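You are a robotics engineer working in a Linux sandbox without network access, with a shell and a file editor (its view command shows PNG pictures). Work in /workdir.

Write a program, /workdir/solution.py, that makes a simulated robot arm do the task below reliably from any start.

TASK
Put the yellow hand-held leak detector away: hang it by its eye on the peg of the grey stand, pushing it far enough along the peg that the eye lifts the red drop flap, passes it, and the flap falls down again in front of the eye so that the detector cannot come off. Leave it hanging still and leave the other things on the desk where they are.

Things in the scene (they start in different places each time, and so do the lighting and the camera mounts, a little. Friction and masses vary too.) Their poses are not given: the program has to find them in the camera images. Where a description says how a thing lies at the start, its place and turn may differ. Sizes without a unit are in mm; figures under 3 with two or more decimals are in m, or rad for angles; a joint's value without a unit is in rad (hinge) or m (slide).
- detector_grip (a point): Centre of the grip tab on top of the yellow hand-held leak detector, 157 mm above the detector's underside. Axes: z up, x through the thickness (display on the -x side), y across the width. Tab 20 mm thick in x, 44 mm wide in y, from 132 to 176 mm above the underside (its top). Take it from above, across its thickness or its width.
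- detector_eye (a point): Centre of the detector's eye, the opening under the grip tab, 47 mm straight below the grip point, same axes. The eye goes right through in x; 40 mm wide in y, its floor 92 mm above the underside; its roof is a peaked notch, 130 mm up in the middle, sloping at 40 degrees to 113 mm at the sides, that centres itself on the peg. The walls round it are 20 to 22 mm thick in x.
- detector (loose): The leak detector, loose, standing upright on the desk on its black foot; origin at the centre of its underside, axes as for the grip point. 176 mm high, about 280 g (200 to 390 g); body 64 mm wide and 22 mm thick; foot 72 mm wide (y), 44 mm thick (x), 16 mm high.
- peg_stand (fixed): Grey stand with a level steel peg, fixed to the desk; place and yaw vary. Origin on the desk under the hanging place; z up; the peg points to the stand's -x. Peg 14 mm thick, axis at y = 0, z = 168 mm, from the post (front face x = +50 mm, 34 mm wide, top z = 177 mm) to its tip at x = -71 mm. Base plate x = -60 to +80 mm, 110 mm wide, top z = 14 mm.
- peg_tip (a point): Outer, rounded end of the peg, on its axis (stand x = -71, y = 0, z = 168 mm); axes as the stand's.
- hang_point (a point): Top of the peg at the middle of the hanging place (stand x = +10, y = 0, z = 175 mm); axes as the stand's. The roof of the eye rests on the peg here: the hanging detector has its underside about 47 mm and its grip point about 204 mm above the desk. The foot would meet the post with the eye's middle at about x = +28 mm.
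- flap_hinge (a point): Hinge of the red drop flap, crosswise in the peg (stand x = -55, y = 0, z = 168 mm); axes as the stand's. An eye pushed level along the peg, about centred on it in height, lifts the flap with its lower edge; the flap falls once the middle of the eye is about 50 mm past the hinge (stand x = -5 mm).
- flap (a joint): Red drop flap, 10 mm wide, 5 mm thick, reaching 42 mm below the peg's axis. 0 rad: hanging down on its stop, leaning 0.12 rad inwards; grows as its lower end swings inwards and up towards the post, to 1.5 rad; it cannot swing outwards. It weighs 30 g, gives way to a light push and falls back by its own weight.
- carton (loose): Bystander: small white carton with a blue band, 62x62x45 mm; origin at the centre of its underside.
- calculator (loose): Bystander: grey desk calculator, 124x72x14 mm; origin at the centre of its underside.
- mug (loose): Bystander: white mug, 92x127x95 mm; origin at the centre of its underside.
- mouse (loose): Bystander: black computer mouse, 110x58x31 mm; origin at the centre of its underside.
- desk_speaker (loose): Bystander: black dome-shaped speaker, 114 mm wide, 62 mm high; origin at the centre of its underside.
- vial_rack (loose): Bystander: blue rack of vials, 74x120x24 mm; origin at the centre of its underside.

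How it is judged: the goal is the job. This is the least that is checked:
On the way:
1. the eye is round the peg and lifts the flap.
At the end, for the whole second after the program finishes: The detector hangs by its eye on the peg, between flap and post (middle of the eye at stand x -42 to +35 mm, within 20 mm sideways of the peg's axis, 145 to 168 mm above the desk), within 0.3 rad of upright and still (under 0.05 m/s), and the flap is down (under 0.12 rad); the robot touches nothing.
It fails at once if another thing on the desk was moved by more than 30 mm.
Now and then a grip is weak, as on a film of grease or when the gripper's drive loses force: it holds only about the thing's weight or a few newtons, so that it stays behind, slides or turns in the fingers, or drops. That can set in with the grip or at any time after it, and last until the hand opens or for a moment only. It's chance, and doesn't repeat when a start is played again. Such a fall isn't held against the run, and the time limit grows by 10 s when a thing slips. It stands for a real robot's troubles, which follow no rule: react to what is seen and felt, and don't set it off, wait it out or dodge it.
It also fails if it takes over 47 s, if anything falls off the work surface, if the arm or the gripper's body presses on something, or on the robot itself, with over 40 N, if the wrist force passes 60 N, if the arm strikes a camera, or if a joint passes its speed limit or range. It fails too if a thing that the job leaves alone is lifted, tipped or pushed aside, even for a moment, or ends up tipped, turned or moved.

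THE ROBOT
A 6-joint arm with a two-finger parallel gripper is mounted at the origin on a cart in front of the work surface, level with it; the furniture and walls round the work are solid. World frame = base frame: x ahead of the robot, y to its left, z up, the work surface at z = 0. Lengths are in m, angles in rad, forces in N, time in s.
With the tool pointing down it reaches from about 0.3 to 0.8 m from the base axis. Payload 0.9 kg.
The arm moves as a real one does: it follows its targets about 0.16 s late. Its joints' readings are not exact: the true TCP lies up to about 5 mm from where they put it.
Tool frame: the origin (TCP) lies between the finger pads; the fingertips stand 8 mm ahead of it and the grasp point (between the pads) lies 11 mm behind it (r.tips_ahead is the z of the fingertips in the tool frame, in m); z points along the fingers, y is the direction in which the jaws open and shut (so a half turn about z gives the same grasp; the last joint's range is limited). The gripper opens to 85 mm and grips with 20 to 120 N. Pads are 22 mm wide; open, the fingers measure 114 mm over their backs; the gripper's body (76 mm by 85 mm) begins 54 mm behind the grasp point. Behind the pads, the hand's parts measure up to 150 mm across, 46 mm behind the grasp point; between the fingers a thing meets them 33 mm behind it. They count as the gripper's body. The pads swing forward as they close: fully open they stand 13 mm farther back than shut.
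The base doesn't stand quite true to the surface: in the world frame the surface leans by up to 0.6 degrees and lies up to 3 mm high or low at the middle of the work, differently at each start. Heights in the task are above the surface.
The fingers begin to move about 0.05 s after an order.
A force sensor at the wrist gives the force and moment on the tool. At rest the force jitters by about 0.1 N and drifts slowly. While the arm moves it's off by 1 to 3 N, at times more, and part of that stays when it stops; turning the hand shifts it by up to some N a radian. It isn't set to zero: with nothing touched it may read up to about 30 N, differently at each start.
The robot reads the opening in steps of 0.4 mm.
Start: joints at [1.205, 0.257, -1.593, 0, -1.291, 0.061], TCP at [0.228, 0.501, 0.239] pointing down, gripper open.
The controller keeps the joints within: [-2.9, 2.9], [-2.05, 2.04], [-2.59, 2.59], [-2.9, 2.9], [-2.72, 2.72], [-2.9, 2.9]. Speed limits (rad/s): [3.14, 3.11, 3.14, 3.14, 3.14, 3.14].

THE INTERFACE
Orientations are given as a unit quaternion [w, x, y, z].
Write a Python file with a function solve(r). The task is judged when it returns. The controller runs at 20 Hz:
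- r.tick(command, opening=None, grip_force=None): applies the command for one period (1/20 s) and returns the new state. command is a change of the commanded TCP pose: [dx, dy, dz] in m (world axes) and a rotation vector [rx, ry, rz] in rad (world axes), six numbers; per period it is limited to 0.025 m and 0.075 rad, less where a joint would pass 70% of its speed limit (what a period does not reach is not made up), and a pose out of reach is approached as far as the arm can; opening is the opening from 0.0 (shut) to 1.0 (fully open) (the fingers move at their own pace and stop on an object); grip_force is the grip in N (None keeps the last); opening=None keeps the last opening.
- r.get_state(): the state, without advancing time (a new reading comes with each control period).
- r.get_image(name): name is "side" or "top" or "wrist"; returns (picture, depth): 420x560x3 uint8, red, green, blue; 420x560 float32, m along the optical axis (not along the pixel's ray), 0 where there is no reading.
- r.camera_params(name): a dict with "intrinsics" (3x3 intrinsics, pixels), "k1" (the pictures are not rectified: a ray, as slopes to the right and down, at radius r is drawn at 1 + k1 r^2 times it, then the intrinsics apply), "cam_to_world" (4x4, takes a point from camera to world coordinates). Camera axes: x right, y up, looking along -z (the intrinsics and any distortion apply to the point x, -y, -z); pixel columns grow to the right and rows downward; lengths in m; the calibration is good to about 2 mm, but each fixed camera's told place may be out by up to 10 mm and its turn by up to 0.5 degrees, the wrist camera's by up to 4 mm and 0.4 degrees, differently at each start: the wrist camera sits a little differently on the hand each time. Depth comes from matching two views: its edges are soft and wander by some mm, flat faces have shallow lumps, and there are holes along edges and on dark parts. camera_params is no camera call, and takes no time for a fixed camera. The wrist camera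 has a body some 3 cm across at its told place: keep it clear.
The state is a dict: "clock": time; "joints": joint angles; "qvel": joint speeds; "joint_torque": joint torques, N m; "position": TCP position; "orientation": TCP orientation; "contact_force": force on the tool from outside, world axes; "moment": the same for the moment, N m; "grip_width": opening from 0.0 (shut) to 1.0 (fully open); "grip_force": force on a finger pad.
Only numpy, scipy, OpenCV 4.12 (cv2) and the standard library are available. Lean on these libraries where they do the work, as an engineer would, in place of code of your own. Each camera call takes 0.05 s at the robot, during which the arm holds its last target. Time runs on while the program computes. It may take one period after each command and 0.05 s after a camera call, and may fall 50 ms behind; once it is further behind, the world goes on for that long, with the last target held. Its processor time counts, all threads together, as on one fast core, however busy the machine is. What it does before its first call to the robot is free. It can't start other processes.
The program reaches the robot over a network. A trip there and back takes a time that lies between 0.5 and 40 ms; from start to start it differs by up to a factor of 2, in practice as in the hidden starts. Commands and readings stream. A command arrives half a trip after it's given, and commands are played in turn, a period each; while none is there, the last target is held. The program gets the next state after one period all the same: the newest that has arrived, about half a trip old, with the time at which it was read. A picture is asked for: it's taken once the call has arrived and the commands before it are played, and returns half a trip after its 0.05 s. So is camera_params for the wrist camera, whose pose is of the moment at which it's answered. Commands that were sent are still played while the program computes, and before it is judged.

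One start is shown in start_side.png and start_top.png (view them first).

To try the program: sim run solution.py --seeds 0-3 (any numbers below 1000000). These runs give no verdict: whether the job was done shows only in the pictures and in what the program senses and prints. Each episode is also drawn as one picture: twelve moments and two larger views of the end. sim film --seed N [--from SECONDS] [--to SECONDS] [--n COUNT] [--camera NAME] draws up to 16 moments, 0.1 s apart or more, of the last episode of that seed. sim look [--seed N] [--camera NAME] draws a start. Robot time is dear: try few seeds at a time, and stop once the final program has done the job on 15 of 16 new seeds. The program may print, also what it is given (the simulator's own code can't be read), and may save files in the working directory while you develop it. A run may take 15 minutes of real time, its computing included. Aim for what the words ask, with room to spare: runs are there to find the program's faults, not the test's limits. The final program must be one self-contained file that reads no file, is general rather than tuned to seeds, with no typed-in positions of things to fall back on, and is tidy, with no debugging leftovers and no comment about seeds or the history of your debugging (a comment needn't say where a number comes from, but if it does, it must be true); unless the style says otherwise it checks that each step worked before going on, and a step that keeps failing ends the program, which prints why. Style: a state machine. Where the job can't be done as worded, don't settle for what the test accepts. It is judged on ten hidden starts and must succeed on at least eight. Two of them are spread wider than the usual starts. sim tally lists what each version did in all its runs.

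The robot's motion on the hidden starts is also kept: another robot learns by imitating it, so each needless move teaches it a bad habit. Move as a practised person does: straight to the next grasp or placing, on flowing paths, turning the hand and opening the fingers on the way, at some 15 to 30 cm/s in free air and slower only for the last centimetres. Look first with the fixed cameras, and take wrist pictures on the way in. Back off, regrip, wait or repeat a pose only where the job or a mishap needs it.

View /workdir/start_side.png

View /workdir/start_top.png

```bash
cd /workdir; ls -la; sim --help; which python python3; python3 -c "import cv2,scipy,numpy;print(cv2.__version__,scipy.__version__,numpy.__version__)"; nproc
```

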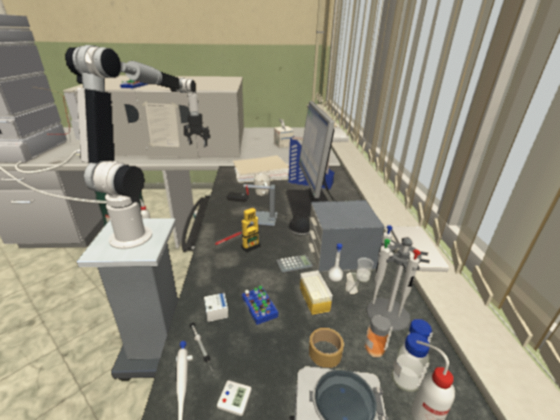

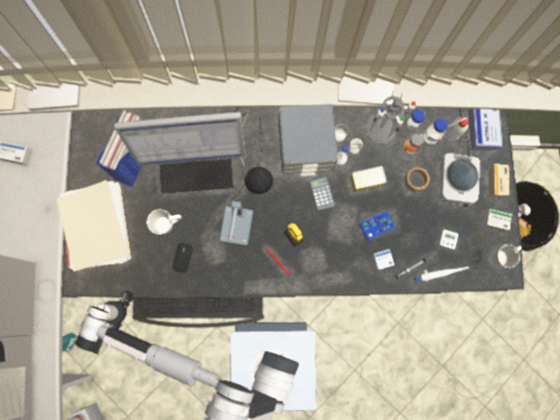

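```text
total 732
drwxr-xr-x  3 agent agent   4096 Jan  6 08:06 .
drwxr-xr-x 23 root  root    4096 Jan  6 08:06 ..
drwxr-xr-x  2 agent agent   4096 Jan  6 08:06 pics
-rw-r--r--  1 agent agent 335851 Jan  1  1970 start_side.png
-rw-r--r--  1 agent agent 400265 Jan  1  1970 start_top.png
usage: sim [-h] {run,look,film,tally} ...

positional arguments:
  {run,look,film,tally}

options:
  -h, --help            show this help message and exit
/bin/python
/bin/python3
4.12.0 1.16.1 2.3.5
4
```

```bash
cd /workdir; sim run --help; sim look --help; sim film --help; mkdir -p dev; cat > dev/grab.py <<'E'
import numpy as np, pickle, time
def solve(r):
    d={}
    s=r.get_state(); print(s, r.tips_ahead)
    for n in ("side","top","wrist"):
        d[n]=(r.get_image(n), r.camera_params(n)); print(n,d[n][1])
    d['s']=s
    print(dir(r))
    pickle.dump(d,open('/workdir/dev/g_%d.pkl'%int(time.time()*1000),'wb'))
E
sim run dev/grab.py --seeds 0-5; ls dev pics
```

```text
usage: sim run [-h] [--seeds SEEDS] [--film] program

positional arguments:
  program

options:
  -h, --help     show this help message and exit
  --seeds SEEDS
  --film
usage: sim look [-h] [--seed SEED] [--camera CAMERA]

options:
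  -h, --help       show this help message and exit
  --seed SEED
  --camera CAMERA
usage: sim film [-h] [--seed SEED] [--from START] [--to STOP] [--n N]
                [--camera CAMERA]

options:
  -h, --help       show this help message and exit
  --seed SEED
  --from START
  --to STOP
  --n N
  --camera CAMERA
seed 0: ran (1.61 s)
  peaks (forces smoothed over 0.04 s; joint_speed as a share of its limit): {'wrist_N': 0.02, 'joint_speed': 0.0}
  printed:
    {'clock': 0.0, 'joints': array([ 1.20458851e+00,  2.57653005e-01, -1.59394515e+00,  7.40536522e-05,
           -1.29109733e+00,  6.05677918e-02]), 'qvel': array([ 0.00188453, -0.00113365, -0.00372009, -0.00167906, -0.00236991,
           -0.00032504]), 'joint_torque': array([-1.72255739e-03, -2.06460051e+01,  1.28462726e+01, -6.16587327e-01,
           -2.76493544e-02,  1.41307450e-02]), 'position': array([0.2275536 , 0.50041239, 0.23874845]), 'orientation': array([ 2.97315105e-04,  8.40819836e-01,  5.41314787e-01, -4.65758703e-04]), 'contact_force': array([  6.04545731,  11.82165754, -19.81417987]), 'moment': array([ 0.28437464, -0.35371749, -0.12371834]), 'grip_force': 0.0, 'grip_width': 1.002096018735363} 0.008
    side {'intrinsics': array([[318.01055327,   0.        , 270.25163408],
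           [  0.        , 318.01055327, 211.13437562],
           [  0.        ,   0.        ,   1.        ]]), 'k1': 0.022790320595006484, 'cam_to_world': array([[ 0.99716401,  0.0552778 , -0.05107156,  0.52542142],
           [-0.07134455,  0.47830824, -0.8752892 , -1.16217658],
           [-0.02395612,  0.87645057,  0.48089553,  0.7565636 ],
           [ 0.        ,  0.        ,  0.        ,  1.        ]])}
    top {'intrinsics': array([[540.00332721,   0.        , 273.980415  ],
           [  0.        , 540.00332721, 209.60391373],
           [  0.        ,   0.        ,   1.        ]]), 'k1': -0.20573385724696633, 'cam_to_world': array([[-2.18346791e-04,  9.83836672e-01, -1.79068019e-01,
             2.63890471e-01],
           [-9.99955494e-01,  1.47415953e-03,  9.31863372e-03,
             2.39164655e-02],
           [ 9.43198841e-03,  1.79062084e-01,  9.83792563e-01,
             2.04627371e+00],
           [ 0.00000000e+00,  0.00000000e+00,  0.00000000e+00,
             1.00000000e+00]])}
    wrist {'intrinsics': array([[354.41622255,   0.        , 287.13993258],
           [  0.        , 354.41622255, 207.16973699],
           [  0.        ,   0.        ,   1.        ]]), 'k1': -0.08365461221224597, 'cam_to_world': array([[ 0.91018373,  0.39197315,  0.13387541,  0.27079679],
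           [-0.41420327,  0.86046322,  0.29671316,  0.57247764],
           [ 0.00110873, -0.32551512,  0.94553618,  0.37290592],
           [ 0.        ,  0.        ,  0.        ,  1.        ]])}
    ['MotionError', '__class__', '__delattr__', '__dict__', '__dir__', '__doc__', '__eq__', '__format__', '__ge__', '__getattribute__', '__getstate__', '__gt__', '__hash__', '__init__', '__init_subclass__', '__le__', '__lt__', '__module__', '__ne__', '__new__', '__reduce__', '__reduce_ex__', '__repr__', '__setattr__', '__sizeof__', '__str__', '__subclasshook__', '__weakref__', 'camera_params', 'get_image', 'get_state', 'tick', 'tips_ahead']
seed 1: ran (1.61 s)
  peaks (forces smoothed over 0.04 s; joint_speed as a share of its limit): {'wrist_N': 0.07, 'joint_speed': 0.0}
  printed:
    {'clock': 0.0, 'joints': array([ 1.20460755e+00,  2.57662387e-01, -1.59395032e+00,  6.09810154e-05,
           -1.29109535e+00,  6.06075696e-02]), 'qvel': array([-6.56816698e-04,  6.79677196e-04, -3.58613470e-03, -5.25202582e-06,
            4.72192192e-03,  2.99274774e-03]), 'joint_torque': array([ -0.13998383, -20.48815095,  16.77685929,  -0.62317933,
             0.02838495,   0.03283967]), 'position': array([0.22754696, 0.50041374, 0.23874158]), 'orientation': array([ 3.06109363e-04,  8.40824466e-01,  5.41307588e-01, -4.67103091e-04]), 'contact_force': array([  1.81632783, -11.12570211,  -5.10546279]), 'moment': array([-0.1169448 ,  0.04961321, -0.14198558]), 'grip_force': 0.0, 'grip_width': 1.002096018735363} 0.008
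    side {'intrinsics': array([[318.01055327,   0.        , 270.25163408],
           [  0.        , 318.01055327, 211.13437562],
           [  0.        ,   0.        ,   1.        ]]), 'k1': 0.022790320595006484, 'cam_to_world': array([[ 0.99832621,  0.04491989, -0.03642767,  0.54948454],
           [-0.05439109,  0.51516486, -0.85536353, -1.15294161],
           [-0.01965658,  0.85591318,  0.51674583,  0.78492585],
           [ 0.        ,  0.        ,  0.        ,  1.        ]])}
    top {'intrinsics': array([[540.00332721,   0.        , 273.980415  ],
           [  0.        , 540.00332721, 209.60391373],
           [  0.        ,   0.        ,   1.        ]]), 'k1': -0.20573385724696633, 'cam_to_world': array([[-0.01880054,  0.98771929, -0.15510365,  0.275232  ],
           [-0.99975429, -0.01674963,  0.01451924,  0.0272401 ],
           [ 0.01174301,  0.15533851,  0.9877915 ,  2.03829886],
           [ 0.        ,  0.        ,  0.        ,  1.        ]])}
    wrist {'intrinsics': array([[354.41622255,   0.        , 287.13993258],
           [  0.        , 354.41622255, 207.16973699],
           [  0.        ,   0.        ,   1.        ]]), 'k1': -0.08365461221224597, 'cam_to_world': array([[ 0.91018507,  0.39197223,  0.13386905,  0.27079547],
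           [-0.41420035,  0.86047192,  0.29669199,  0.57248613],
           [ 0.00110447, -0.32549323,  0.94554373,  0.37291941],
           [ 0.        ,  0.        ,  0.        ,  1.        ]])}
    ['MotionError', '__class__', '__delattr__', '__dict__', '__dir__', '__doc__', '__eq__', '__format__', '__ge__', '__getattribute__', '__getstate__', '__gt__', '__hash__', '__init__', '__init_subclass__', '__le__', '__lt__', '__module__', '__ne__', '__new__', '__reduce__', '__reduce_ex__', '__repr__', '__setattr__', '__sizeof__', '__str__', '__subclasshook__', '__weakref__', 'camera_params', 'get_image', 'get_state', 'tick', 'tips_ahead']
seed 2: ran (1.61 s)
  peaks (forces smoothed over 0.04 s; joint_speed as a share of its limit): {'wrist_N': 0.07, 'joint_speed': 0.0}
  printed:
    {'clock': 0.0, 'joints': array([ 1.20462265e+00,  2.57666593e-01, -1.59393902e+00,  7.28082792e-05,
           -1.29110858e+00,  6.06194992e-02]), 'qvel': array([-0.00149519, -0.00158154,  0.00196097,  0.00164973,  0.00315305,
           -0.00353271]), 'joint_torque': array([ 3.40286711e-02, -2.64793899e+01,  1.66903347e+01, -6.14472849e-01,
           -2.92153013e-02, -2.53561099e-02]), 'position': array([0.22753644, 0.50041894, 0.23874377]), 'orientation': array([ 3.03347288e-04,  8.40824493e-01,  5.41307544e-01, -4.72934548e-04]), 'contact_force': array([ -0.45019468,  -4.35816684, -16.96561042]), 'moment': array([ 0.16373004,  0.22273016, -0.06079145]), 'grip_force': 0.0, 'grip_width': 1.002096018735363} 0.008
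    side {'intrinsics': array([[318.01055327,   0.        , 270.25163408],
           [  0.        , 318.01055327, 211.13437562],
           [  0.        ,   0.        ,   1.        ]]), 'k1': 0.022790320595006484, 'cam_to_world': array([[ 0.9979404 ,  0.03979315, -0.05031359,  0.54780613],
           [-0.06317251,  0.47338714, -0.87858628, -1.1613394 ],
           [-0.0111439 ,  0.87995518,  0.47492599,  0.77108209],
           [ 0.        ,  0.        ,  0.        ,  1.        ]])}
    top {'intrinsics': array([[540.00332721,   0.        , 273.980415  ],
           [  0.        , 540.00332721, 209.60391373],
           [  0.        ,   0.        ,   1.        ]]), 'k1': -0.20573385724696633, 'cam_to_world': array([[-0.02967225,  0.98308202, -0.18074649,  0.24450228],
           [-0.99955658, -0.02963386,  0.00291338,  0.00233441],
           [-0.00249213,  0.18075279,  0.9835254 ,  2.06790891],
           [ 0.        ,  0.        ,  0.        ,  1.        ]])}
    wrist {'intrinsics': array([[354.41622255,   0.        , 287.13993258],
           [  0.        , 354.41622255, 207.16973699],
           [  0.        ,   0.        ,   1.        ]]), 'k1': -0.08365461221224597, 'cam_to_world': array([[ 0.9101831 ,  0.39197682,  0.13386898,  0.27079832],
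           [-0.41420466,  0.86046963,  0.29669261,  0.57248732],
           [ 0.00110643, -0.32549375,  0.94554354,  0.37291507],
           [ 0.        ,  0.        ,  0.        ,  1.        ]])}
    ['MotionError', '__class__', '__delattr__', '__dict__', '__dir__', '__doc__', '__eq__', '__format__', '__ge__', '__getattribute__', '__getstate__', '__gt__', '__hash__', '__init__', '__init_subclass__', '__le__', '__lt__', '__module__', '__ne__', '__new__', '__reduce__', '__reduce_ex__', '__repr__', '__setattr__', '__sizeof__', '__str__', '__subclasshook__', '__weakref__', 'camera_params', 'get_image', 'get_state', 'tick', 'tips_ahead']
seed 3: ran (1.6 s)
  peaks (forces smoothed over 0.04 s; joint_speed as a share of its limit): {'wrist_N': 0.03, 'joint_speed': 0.0}
  printed:
    {'clock': 0.0, 'joints': array([ 1.20460268e+00,  2.57665239e-01, -1.59397117e+00,  6.89127500e-05,
           -1.29107223e+00,  6.05996321e-02]), 'qvel': array([-1.81011976e-03,  1.99969614e-03,  2.03823435e-05,  1.93689129e-03,
           -3.53299008e-04, -2.13817941e-03]), 'joint_torque': array([ 1.89594721e-01, -2.08002954e+01,  1.28308830e+01, -5.57763350e-01,
           -1.08160898e-02, -5.04329642e-03]), 'position': array([0.22754648, 0.50041141, 0.23873039]), 'orientation': array([ 3.03206245e-04,  8.40824230e-01,  5.41307955e-01, -4.69594684e-04]), 'contact_force': array([ 5.53603818, -0.10661613,  0.35222952]), 'moment': array([-0.00317611, -0.07204711, -0.03387419]), 'grip_force': 0.0, 'grip_width': 1.002096018735363} 0.008
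    side {'intrinsics': array([[318.01055327,   0.        , 270.25163408],
           [  0.        , 318.01055327, 211.13437562],
           [  0.        ,   0.        ,   1.        ]]), 'k1': 0.022790320595006484, 'cam_to_world': array([[ 9.97546123e-01, -9.91248656e-04, -7.00053526e-02,
             5.17138300e-01],
           [-6.01656774e-02,  4.99186407e-01, -8.64403275e-01,
            -1.15885756e+00],
           [ 3.58025590e-02,  8.66494056e-01,  4.97901826e-01,
             7.70677540e-01],
           [ 0.00000000e+00,  0.00000000e+00,  0.00000000e+00,
             1.00000000e+00]])}
    top {'intrinsics': array([[540.00332721,   0.        , 273.980415  ],
           [  0.        , 540.00332721, 209.60391373],
           [  0.        ,   0.        ,   1.        ]]), 'k1': -0.20573385724696633, 'cam_to_world': array([[-0.01224679,  0.98403156, -0.17757225,  0.24246997],
           [-0.99987661, -0.01030437,  0.01185688,  0.01057677],
           [ 0.00983778,  0.17769555,  0.98403634,  2.05730899],
           [ 0.        ,  0.        ,  0.        ,  1.        ]])}
    wrist {'intrinsics': array([[354.41622255,   0.        , 287.13993258],
           [  0.        , 354.41622255, 207.16973699],
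           [  0.        ,   0.        ,   1.        ]]), 'k1': -0.08365461221224597, 'cam_to_world': array([[ 0.91018134,  0.39197888,  0.13387489,  0.27080056],
           [-0.41420852,  0.86046068,  0.29671319,  0.57247716],
           [ 0.00111122, -0.32551493,  0.94553625,  0.37290449],
           [ 0.        ,  0.        ,  0.        ,  1.        ]])}
    ['MotionError', '__class__', '__delattr__', '__dict__', '__dir__', '__doc__', '__eq__', '__format__', '__ge__', '__getattribute__', '__getstate__', '__gt__', '__hash__', '__init__', '__init_subclass__', '__le__', '__lt__', '__module__', '__ne__', '__new__', '__reduce__', '__reduce_ex__', '__repr__', '__setattr__', '__sizeof__', '__str__', '__subclasshook__', '__weakref__', 'camera_params', 'get_image', 'get_state', 'tick', 'tips_ahead']
seed 4: ran (1.61 s)
  peaks (forces smoothed over 0.04 s; joint_speed as a share of its limit): {'wrist_N': 0.03, 'joint_speed': 0.0}
  printed:
    {'clock': 0.0, 'joints': array([ 1.20460975e+00,  2.57662776e-01, -1.59396064e+00,  8.38842098e-05,
           -1.29109225e+00,  6.05986876e-02]), 'qvel': array([-0.00047859,  0.00093292, -0.0013788 , -0.00154518, -0.00193181,
            0.00039268]), 'joint_torque': array([-9.92181783e-02, -2.05396377e+01,  1.28835003e+01, -6.10131591e-01,
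           -3.83214686e-02, -1.92551889e-02]), 'position': array([0.22753834, 0.50041306, 0.23873577]), 'orientation': array([ 2.99485038e-04,  8.40823181e-01,  5.41309581e-01, -4.76683062e-04]), 'contact_force': array([-13.6822857 ,  -1.06762119,  -4.18279534]), 'moment': array([ 0.01632145,  0.42377907, -0.15309218]), 'grip_force': 0.0, 'grip_width': 1.002096018735363} 0.008
    side {'intrinsics': array([[318.01055327,   0.        , 270.25163408],
           [  0.        , 318.01055327, 211.13437562],
           [  0.        ,   0.        ,   1.        ]]), 'k1': 0.022790320595006484, 'cam_to_world': array([[ 0.99831478,  0.01869931, -0.05493576,  0.53740191],
           [-0.05691831,  0.50001272, -0.86414558, -1.15207606],
           [ 0.01130965,  0.86581615,  0.50023442,  0.79059755],
           [ 0.        ,  0.        ,  0.        ,  1.        ]])}
    top {'intrinsics': array([[540.00332721,   0.        , 273.980415  ],
           [  0.        , 540.00332721, 209.60391373],
           [  0.        ,   0.        ,   1.        ]]), 'k1': -0.20573385724696633, 'cam_to_world': array([[-0.03451875,  0.98391529, -0.17526881,  0.2730039 ],
           [-0.99930311, -0.03148785,  0.02004534,  0.02832596],
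           [ 0.01420408,  0.1758386 ,  0.98431653,  2.03533983],
           [ 0.        ,  0.        ,  0.        ,  1.        ]])}
    wrist {'intrinsics': array([[354.41622255,   0.        , 287.13993258],
           [  0.        , 354.41622255, 207.16973699],
           [  0.        ,   0.        ,   1.        ]]), 'k1': -0.08365461221224597, 'cam_to_world': array([[ 0.91018474,  0.39197111,  0.13387449,  0.27079324],
           [-0.41420105,  0.86046492,  0.29671134,  0.57247742],
           [ 0.00110797, -0.32551309,  0.94553689,  0.37290647],
           [ 0.        ,  0.        ,  0.        ,  1.        ]])}
    ['MotionError', '__class__', '__delattr__', '__dict__', '__dir__', '__doc__', '__eq__', '__format__', '__ge__', '__getattribute__', '__getstate__', '__gt__', '__hash__', '__init__', '__init_subclass__', '__le__', '__lt__', '__module__', '__ne__', '__new__', '__reduce__', '__reduce_ex__', '__repr__', '__setattr__', '__sizeof__', '__str__', '__subclasshook__', '__weakref__', 'camera_params', 'get_image', 'get_state', 'tick', 'tips_ahead']
seed 5: ran (1.57 s)
  peaks (forces smoothed over 0.04 s; joint_speed as a share of its limit): {'wrist_N': 0.07, 'joint_speed': 0.0}
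  printed:
    {'clock': 0.0, 'joints': array([ 1.20461061e+00,  2.57652896e-01, -1.59394795e+00,  4.88384743e-05,
           -1.29108593e+00,  6.05797068e-02]), 'qvel': array([ 0.00096892,  0.0041272 , -0.0022997 , -0.0033728 ,  0.00166175,
           -0.00021302]), 'joint_torque': array([-1.58826605e-02, -2.08823071e+01,  1.66480572e+01, -5.88727554e-01,
           -7.10466130e-02,  1.64533865e-02]), 'position': array([0.22755024, 0.5004172 , 0.23874837]), 'orientation': array([ 3.04517880e-04,  8.40815194e-01,  5.41322002e-01, -4.55075834e-04]), 'contact_force': array([  2.78933094, -13.93525068,  -2.69434122]), 'moment': array([-0.83926311, -0.28094561,  0.57884578]), 'grip_force': 0.0, 'grip_width': 1.002096018735363} 0.008
    side {'intrinsics': array([[318.01055327,   0.        , 270.25163408],
           [  0.        , 318.01055327, 211.13437562],
           [  0.        ,   0.        ,   1.        ]]), 'k1': 0.022790320595006484, 'cam_to_world': array([[ 0.99893944,  0.03622131, -0.02842567,  0.55288574],
           [-0.0422195 ,  0.4742444 , -0.87938033, -1.16970799],
           [-0.0183716 ,  0.87964781,  0.47527068,  0.76024179],
           [ 0.        ,  0.        ,  0.        ,  1.        ]])}
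    top {'intrinsics': array([[540.00332721,   0.        , 273.980415  ],
           [  0.        , 540.00332721, 209.60391373],
           [  0.        ,   0.        ,   1.        ]]), 'k1': -0.20573385724696633, 'cam_to_world': array([[-0.02274188,  0.98224223, -0.18623375,  0.23609751],
           [-0.99973248, -0.02155812,  0.00837924,  0.00585588],
           [ 0.00421559,  0.18637449,  0.98246973,  2.06242293],
           [ 0.        ,  0.        ,  0.        ,  1.        ]])}
    wrist {'intrinsics': array([[354.41622255,   0.        , 287.13993258],
           [  0.        , 354.41622255, 207.16973699],
           [  0.        ,   0.        ,   1.        ]]), 'k1': -0.08365461221224597, 'cam_to_world': array([[ 0.91018386,  0.39197468,  0.13387003,  0.27079746],
           [-0.41420298,  0.86046827,  0.2966989 ,  0.5724849 ],
           [ 0.00110754, -0.32549992,  0.94554142,  0.37291068],
           [ 0.        ,  0.        ,  0.        ,  1.        ]])}
    ['MotionError', '__class__', '__delattr__', '__dict__', '__dir__', '__doc__', '__eq__', '__format__', '__ge__', '__getattribute__', '__getstate__', '__gt__', '__hash__', '__init__', '__init_subclass__', '__le__', '__lt__', '__module__', '__ne__', '__new__', '__reduce__', '__reduce_ex__', '__repr__', '__setattr__', '__sizeof__', '__str__', '__subclasshook__', '__weakref__', 'camera_params', 'get_image', 'get_state', 'tick', 'tips_ahead']
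6 run
dev:
g_1799222822697.pkl
g_1799222822718.pkl
g_1799222822820.pkl
g_1799222822850.pkl
g_1799222826332.pkl
g_1799222826474.pkl
grab.py

pics:
```

```bash
cd /workdir; cat > dev/common.py <<'E'
import numpy as np, cv2, pickle, glob
def cloud(depth,p):
    K=p['intrinsics'];h,w=depth.shape
    u,v=np.meshgrid(np.arange(w),np.arange(h))
    xy=cv2.undistortPointsIter(np.stack([u,v],-1).reshape(-1,1,2).astype(np.float32),K,np.array([p['k1'],0,0,0]),None,None,(3,20,1e-6)).reshape(h,w,2)
    P=np.stack([xy[...,0]*depth,-xy[...,1]*depth,-depth],-1)
    T=p['cam_to_world'];return P@T[:3,:3].T+T[:3,3]
E
cat > dev/v1.py <<'E'
from common import *
rows=[]
for f in sorted(glob.glob('g_*.pkl')):
    d=pickle.load(open(f,'rb'));row=[]
    for n,sl in (('top',np.s_[160:300,180:370]),('side',np.s_[160:300,170:360])):
        (im,dp),p=d[n];P=cloud(dp,p)
        z=cv2.applyColorMap(np.clip((P[...,2]+.02)/.22*255,0,255).astype(np.uint8),cv2.COLORMAP_TURBO);z[dp==0]=0
        row+=[im[sl][...,::-1],z[sl]]
    rows.append(np.hstack(row))
for i in (0,1):
    cv2.imwrite('o%d.png'%i,cv2.resize(np.vstack(rows[3*i:3*i+3]),None,fx=2.5,fy=2.5,interpolation=cv2.INTER_NEAREST))
cv2.imwrite('w.png',d['wrist'][0][0][...,::-1])
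E
cd dev; python v1.py
```

View /workdir/dev/o0.png

View /workdir/dev/o1.png

View /workdir/dev/w.png

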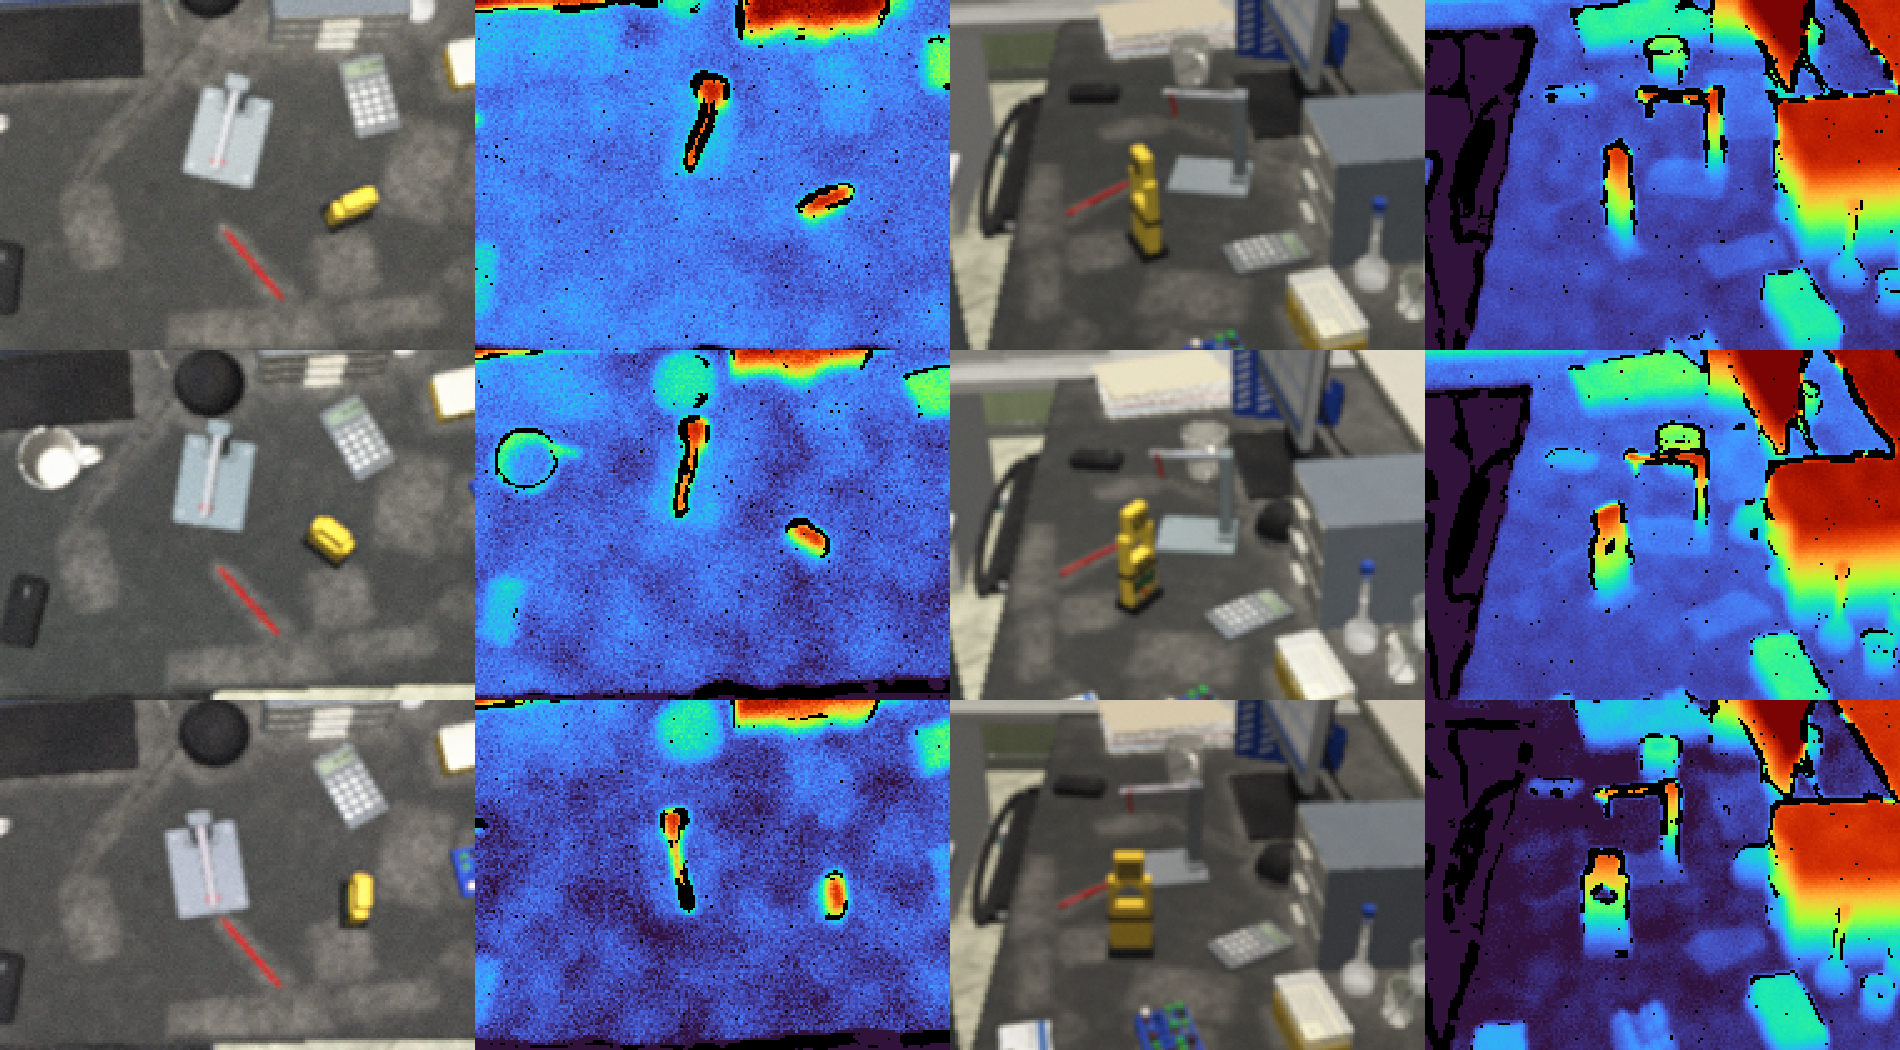

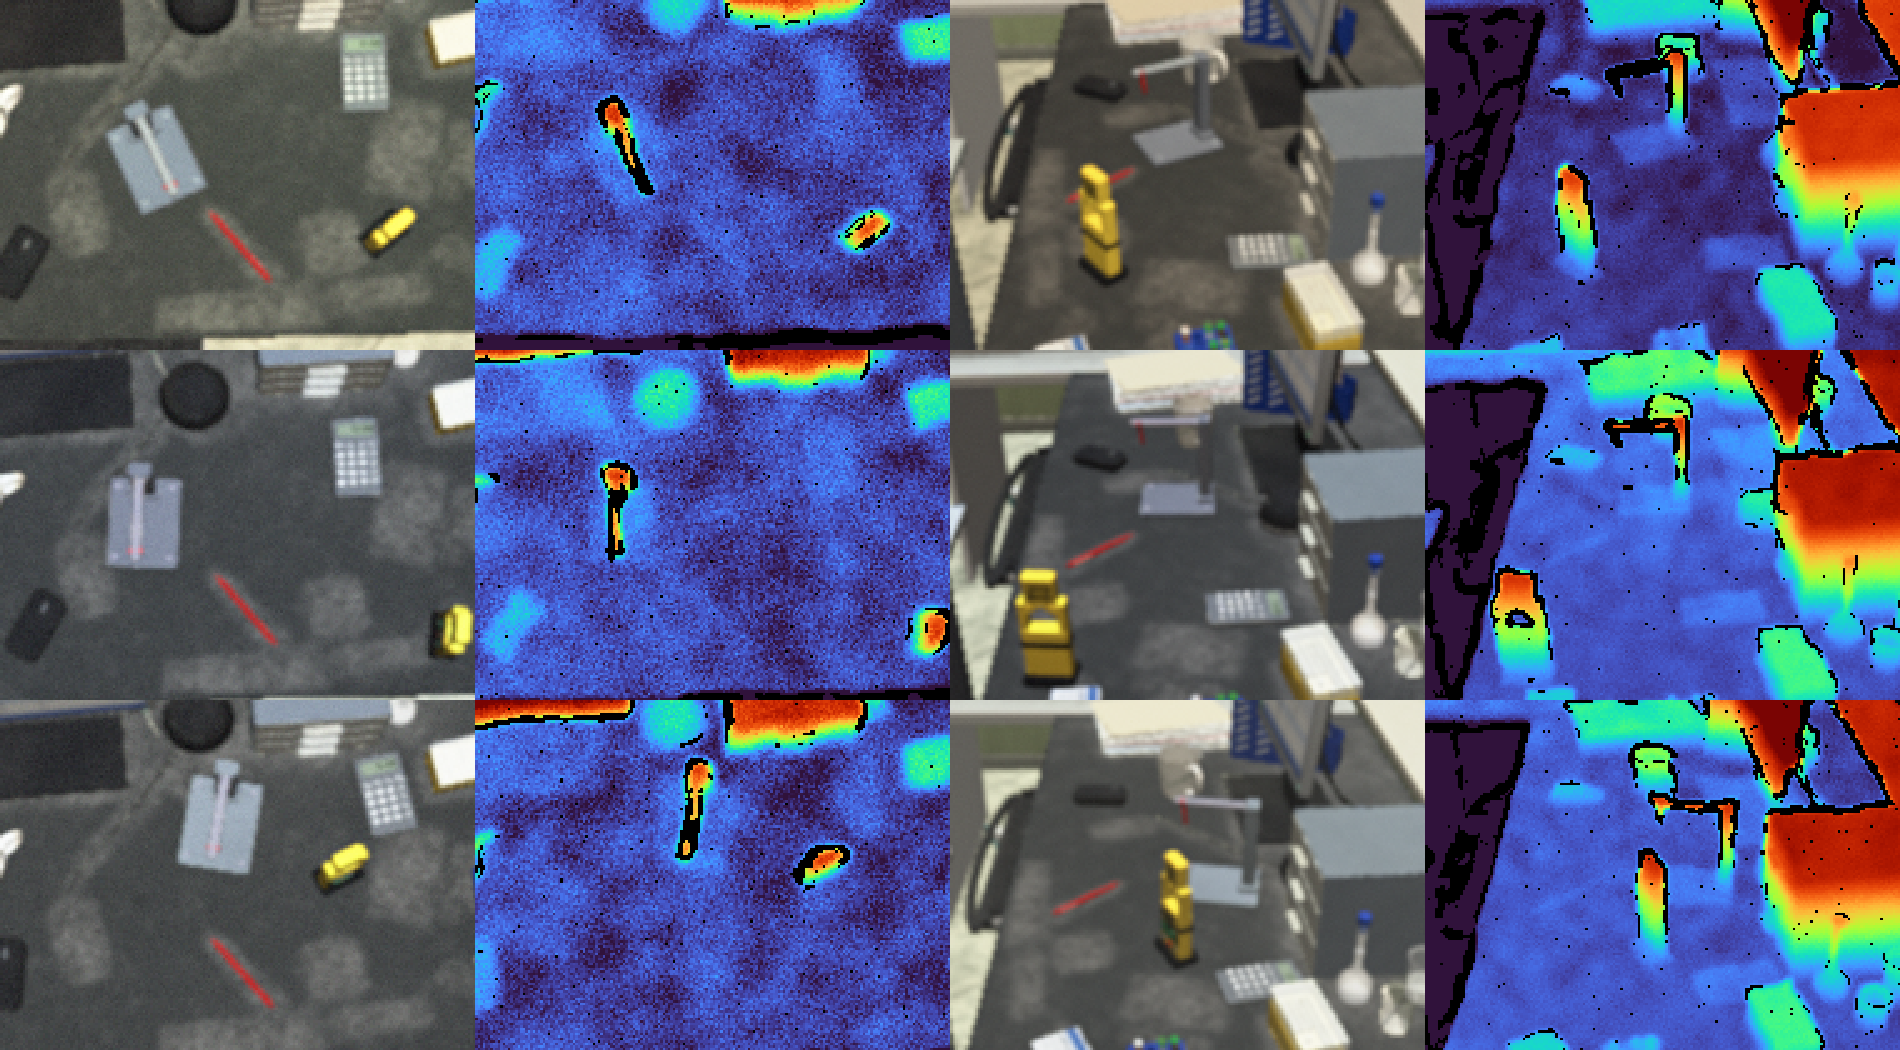

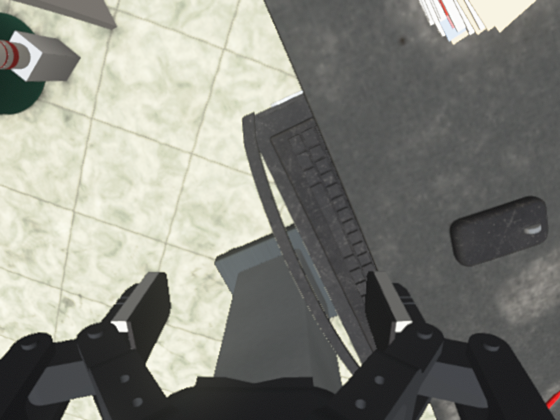

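```bash
cd /workdir/dev; cat > v2.py <<'E'
from common import *
fs=sorted(glob.glob('g_*.pkl'))
d=pickle.load(open(fs[0],'rb'))
import matplotlib
E
python v2.py; cat > v2.py <<'E'
from common import *
fs=sorted(glob.glob('g_*.pkl'))
out=[]
for f in (fs[0],fs[4]):
  d=pickle.load(open(f,'rb'))
  H=np.full((300,400),-.05);C=np.zeros((300,400,3),np.uint8)
  for n in('top',):
    (im,dp),p=d[n];P=cloud(dp,p)[dp>0];c=im[dp>0]
    o=np.argsort(P[:,2]);P=P[o];c=c[o]
    i=((1.2-P[:,0])/.004).astype(int);j=((.8-P[:,1])/.004).astype(int)
    k=(i>=0)&(i<300)&(j>=0)&(j<400)
    H[i[k],j[k]]=P[k,2];C[i[k],j[k]]=c[k][:,::-1]
  z=cv2.applyColorMap(np.clip((H+.02)/.5*255,0,255).astype(np.uint8),cv2.COLORMAP_TURBO)
  for a in (C,z):
    a[::25,::2]=255;a[::2,::25]=255
  out.append(np.hstack([C,z]))
cv2.imwrite('o0.png',cv2.resize(np.vstack(out),None,fx=2,fy=2,interpolation=0))
for f in fs:
  d=pickle.load(open(f,'rb'))
  for n in('top','side'):
    (im,dp),p=d[n];P=cloud(dp,p);h=cv2.cvtColor(im,cv2.COLOR_RGB2HSV)
    m=(h[...,0]>17)&(h[...,0]<35)&(h[...,1]>130)&(h[...,2]>60)&(dp>0)&(P[...,2]>.1)&(P[...,2]<.2)&(P[...,0]<.7)&(P[...,0]>.2)&(abs(P[...,1])<.5)
    print(n,m.sum(),np.median(P[m],0).round(3),np.percentile(h[m],[5,50,95],axis=0).T.tolist())
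E
python v2.py
```

View /workdir/dev/o0.png

```text
top 101 [ 0.498 -0.154  0.155] [[24.0, 28.0, 29.0], [147.0, 162.0, 183.0], [167.0, 254.0, 255.0]]
side 149 [ 0.497 -0.172  0.14 ] [[23.0, 24.0, 26.0], [177.0, 189.0, 194.0], [88.4, 132.0, 242.6]]
top 80 [ 0.503 -0.142  0.145] [[23.0, 27.0, 29.0], [151.9, 173.0, 186.05], [173.95, 249.0, 255.0]]
side 166 [ 0.503 -0.147  0.136] [[23.0, 23.0, 26.75], [171.0, 189.0, 194.0], [77.25, 141.5, 251.0]]
top 79 [ 0.485 -0.188  0.134] [[22.0, 27.0, 29.0], [134.8, 162.0, 182.1], [194.9, 251.0, 255.0]]
side 143 [ 0.496 -0.181  0.128] [[21.0, 22.0, 23.0], [164.2, 191.0, 197.0], [62.0, 108.0, 231.50000000000003]]
top 85 [ 0.42  -0.22   0.136] [[24.0, 29.0, 30.0], [143.2, 162.0, 187.0], [170.6, 255.0, 255.0]]
side 154 [ 0.443 -0.247  0.134] [[22.0, 23.0, 27.0], [177.0, 191.0, 195.0], [89.3, 186.0, 251.0]]
top 103 [ 0.365 -0.32   0.142] [[26.0, 30.0, 31.0], [133.0, 159.0, 177.0], [136.1, 231.0, 255.0]]
side 251 [ 0.371 -0.334  0.143] [[21.0, 22.0, 29.0], [164.0, 189.0, 199.0], [78.5, 130.0, 250.0]]
top 80 [ 0.552 -0.169  0.146] [[25.0, 29.5, 30.0], [143.0, 165.5, 186.0], [174.5, 248.5, 255.0]]
side 159 [ 0.562 -0.191  0.138] [[22.0, 23.0, 28.0], [146.0, 180.0, 185.0], [79.9, 134.0, 253.0]]
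Traceback (most recent call last):
  File "/workdir/dev/v2.py", line 4, in <module>
    import matplotlib
ModuleNotFoundError: No module named 'matplotlib'
```

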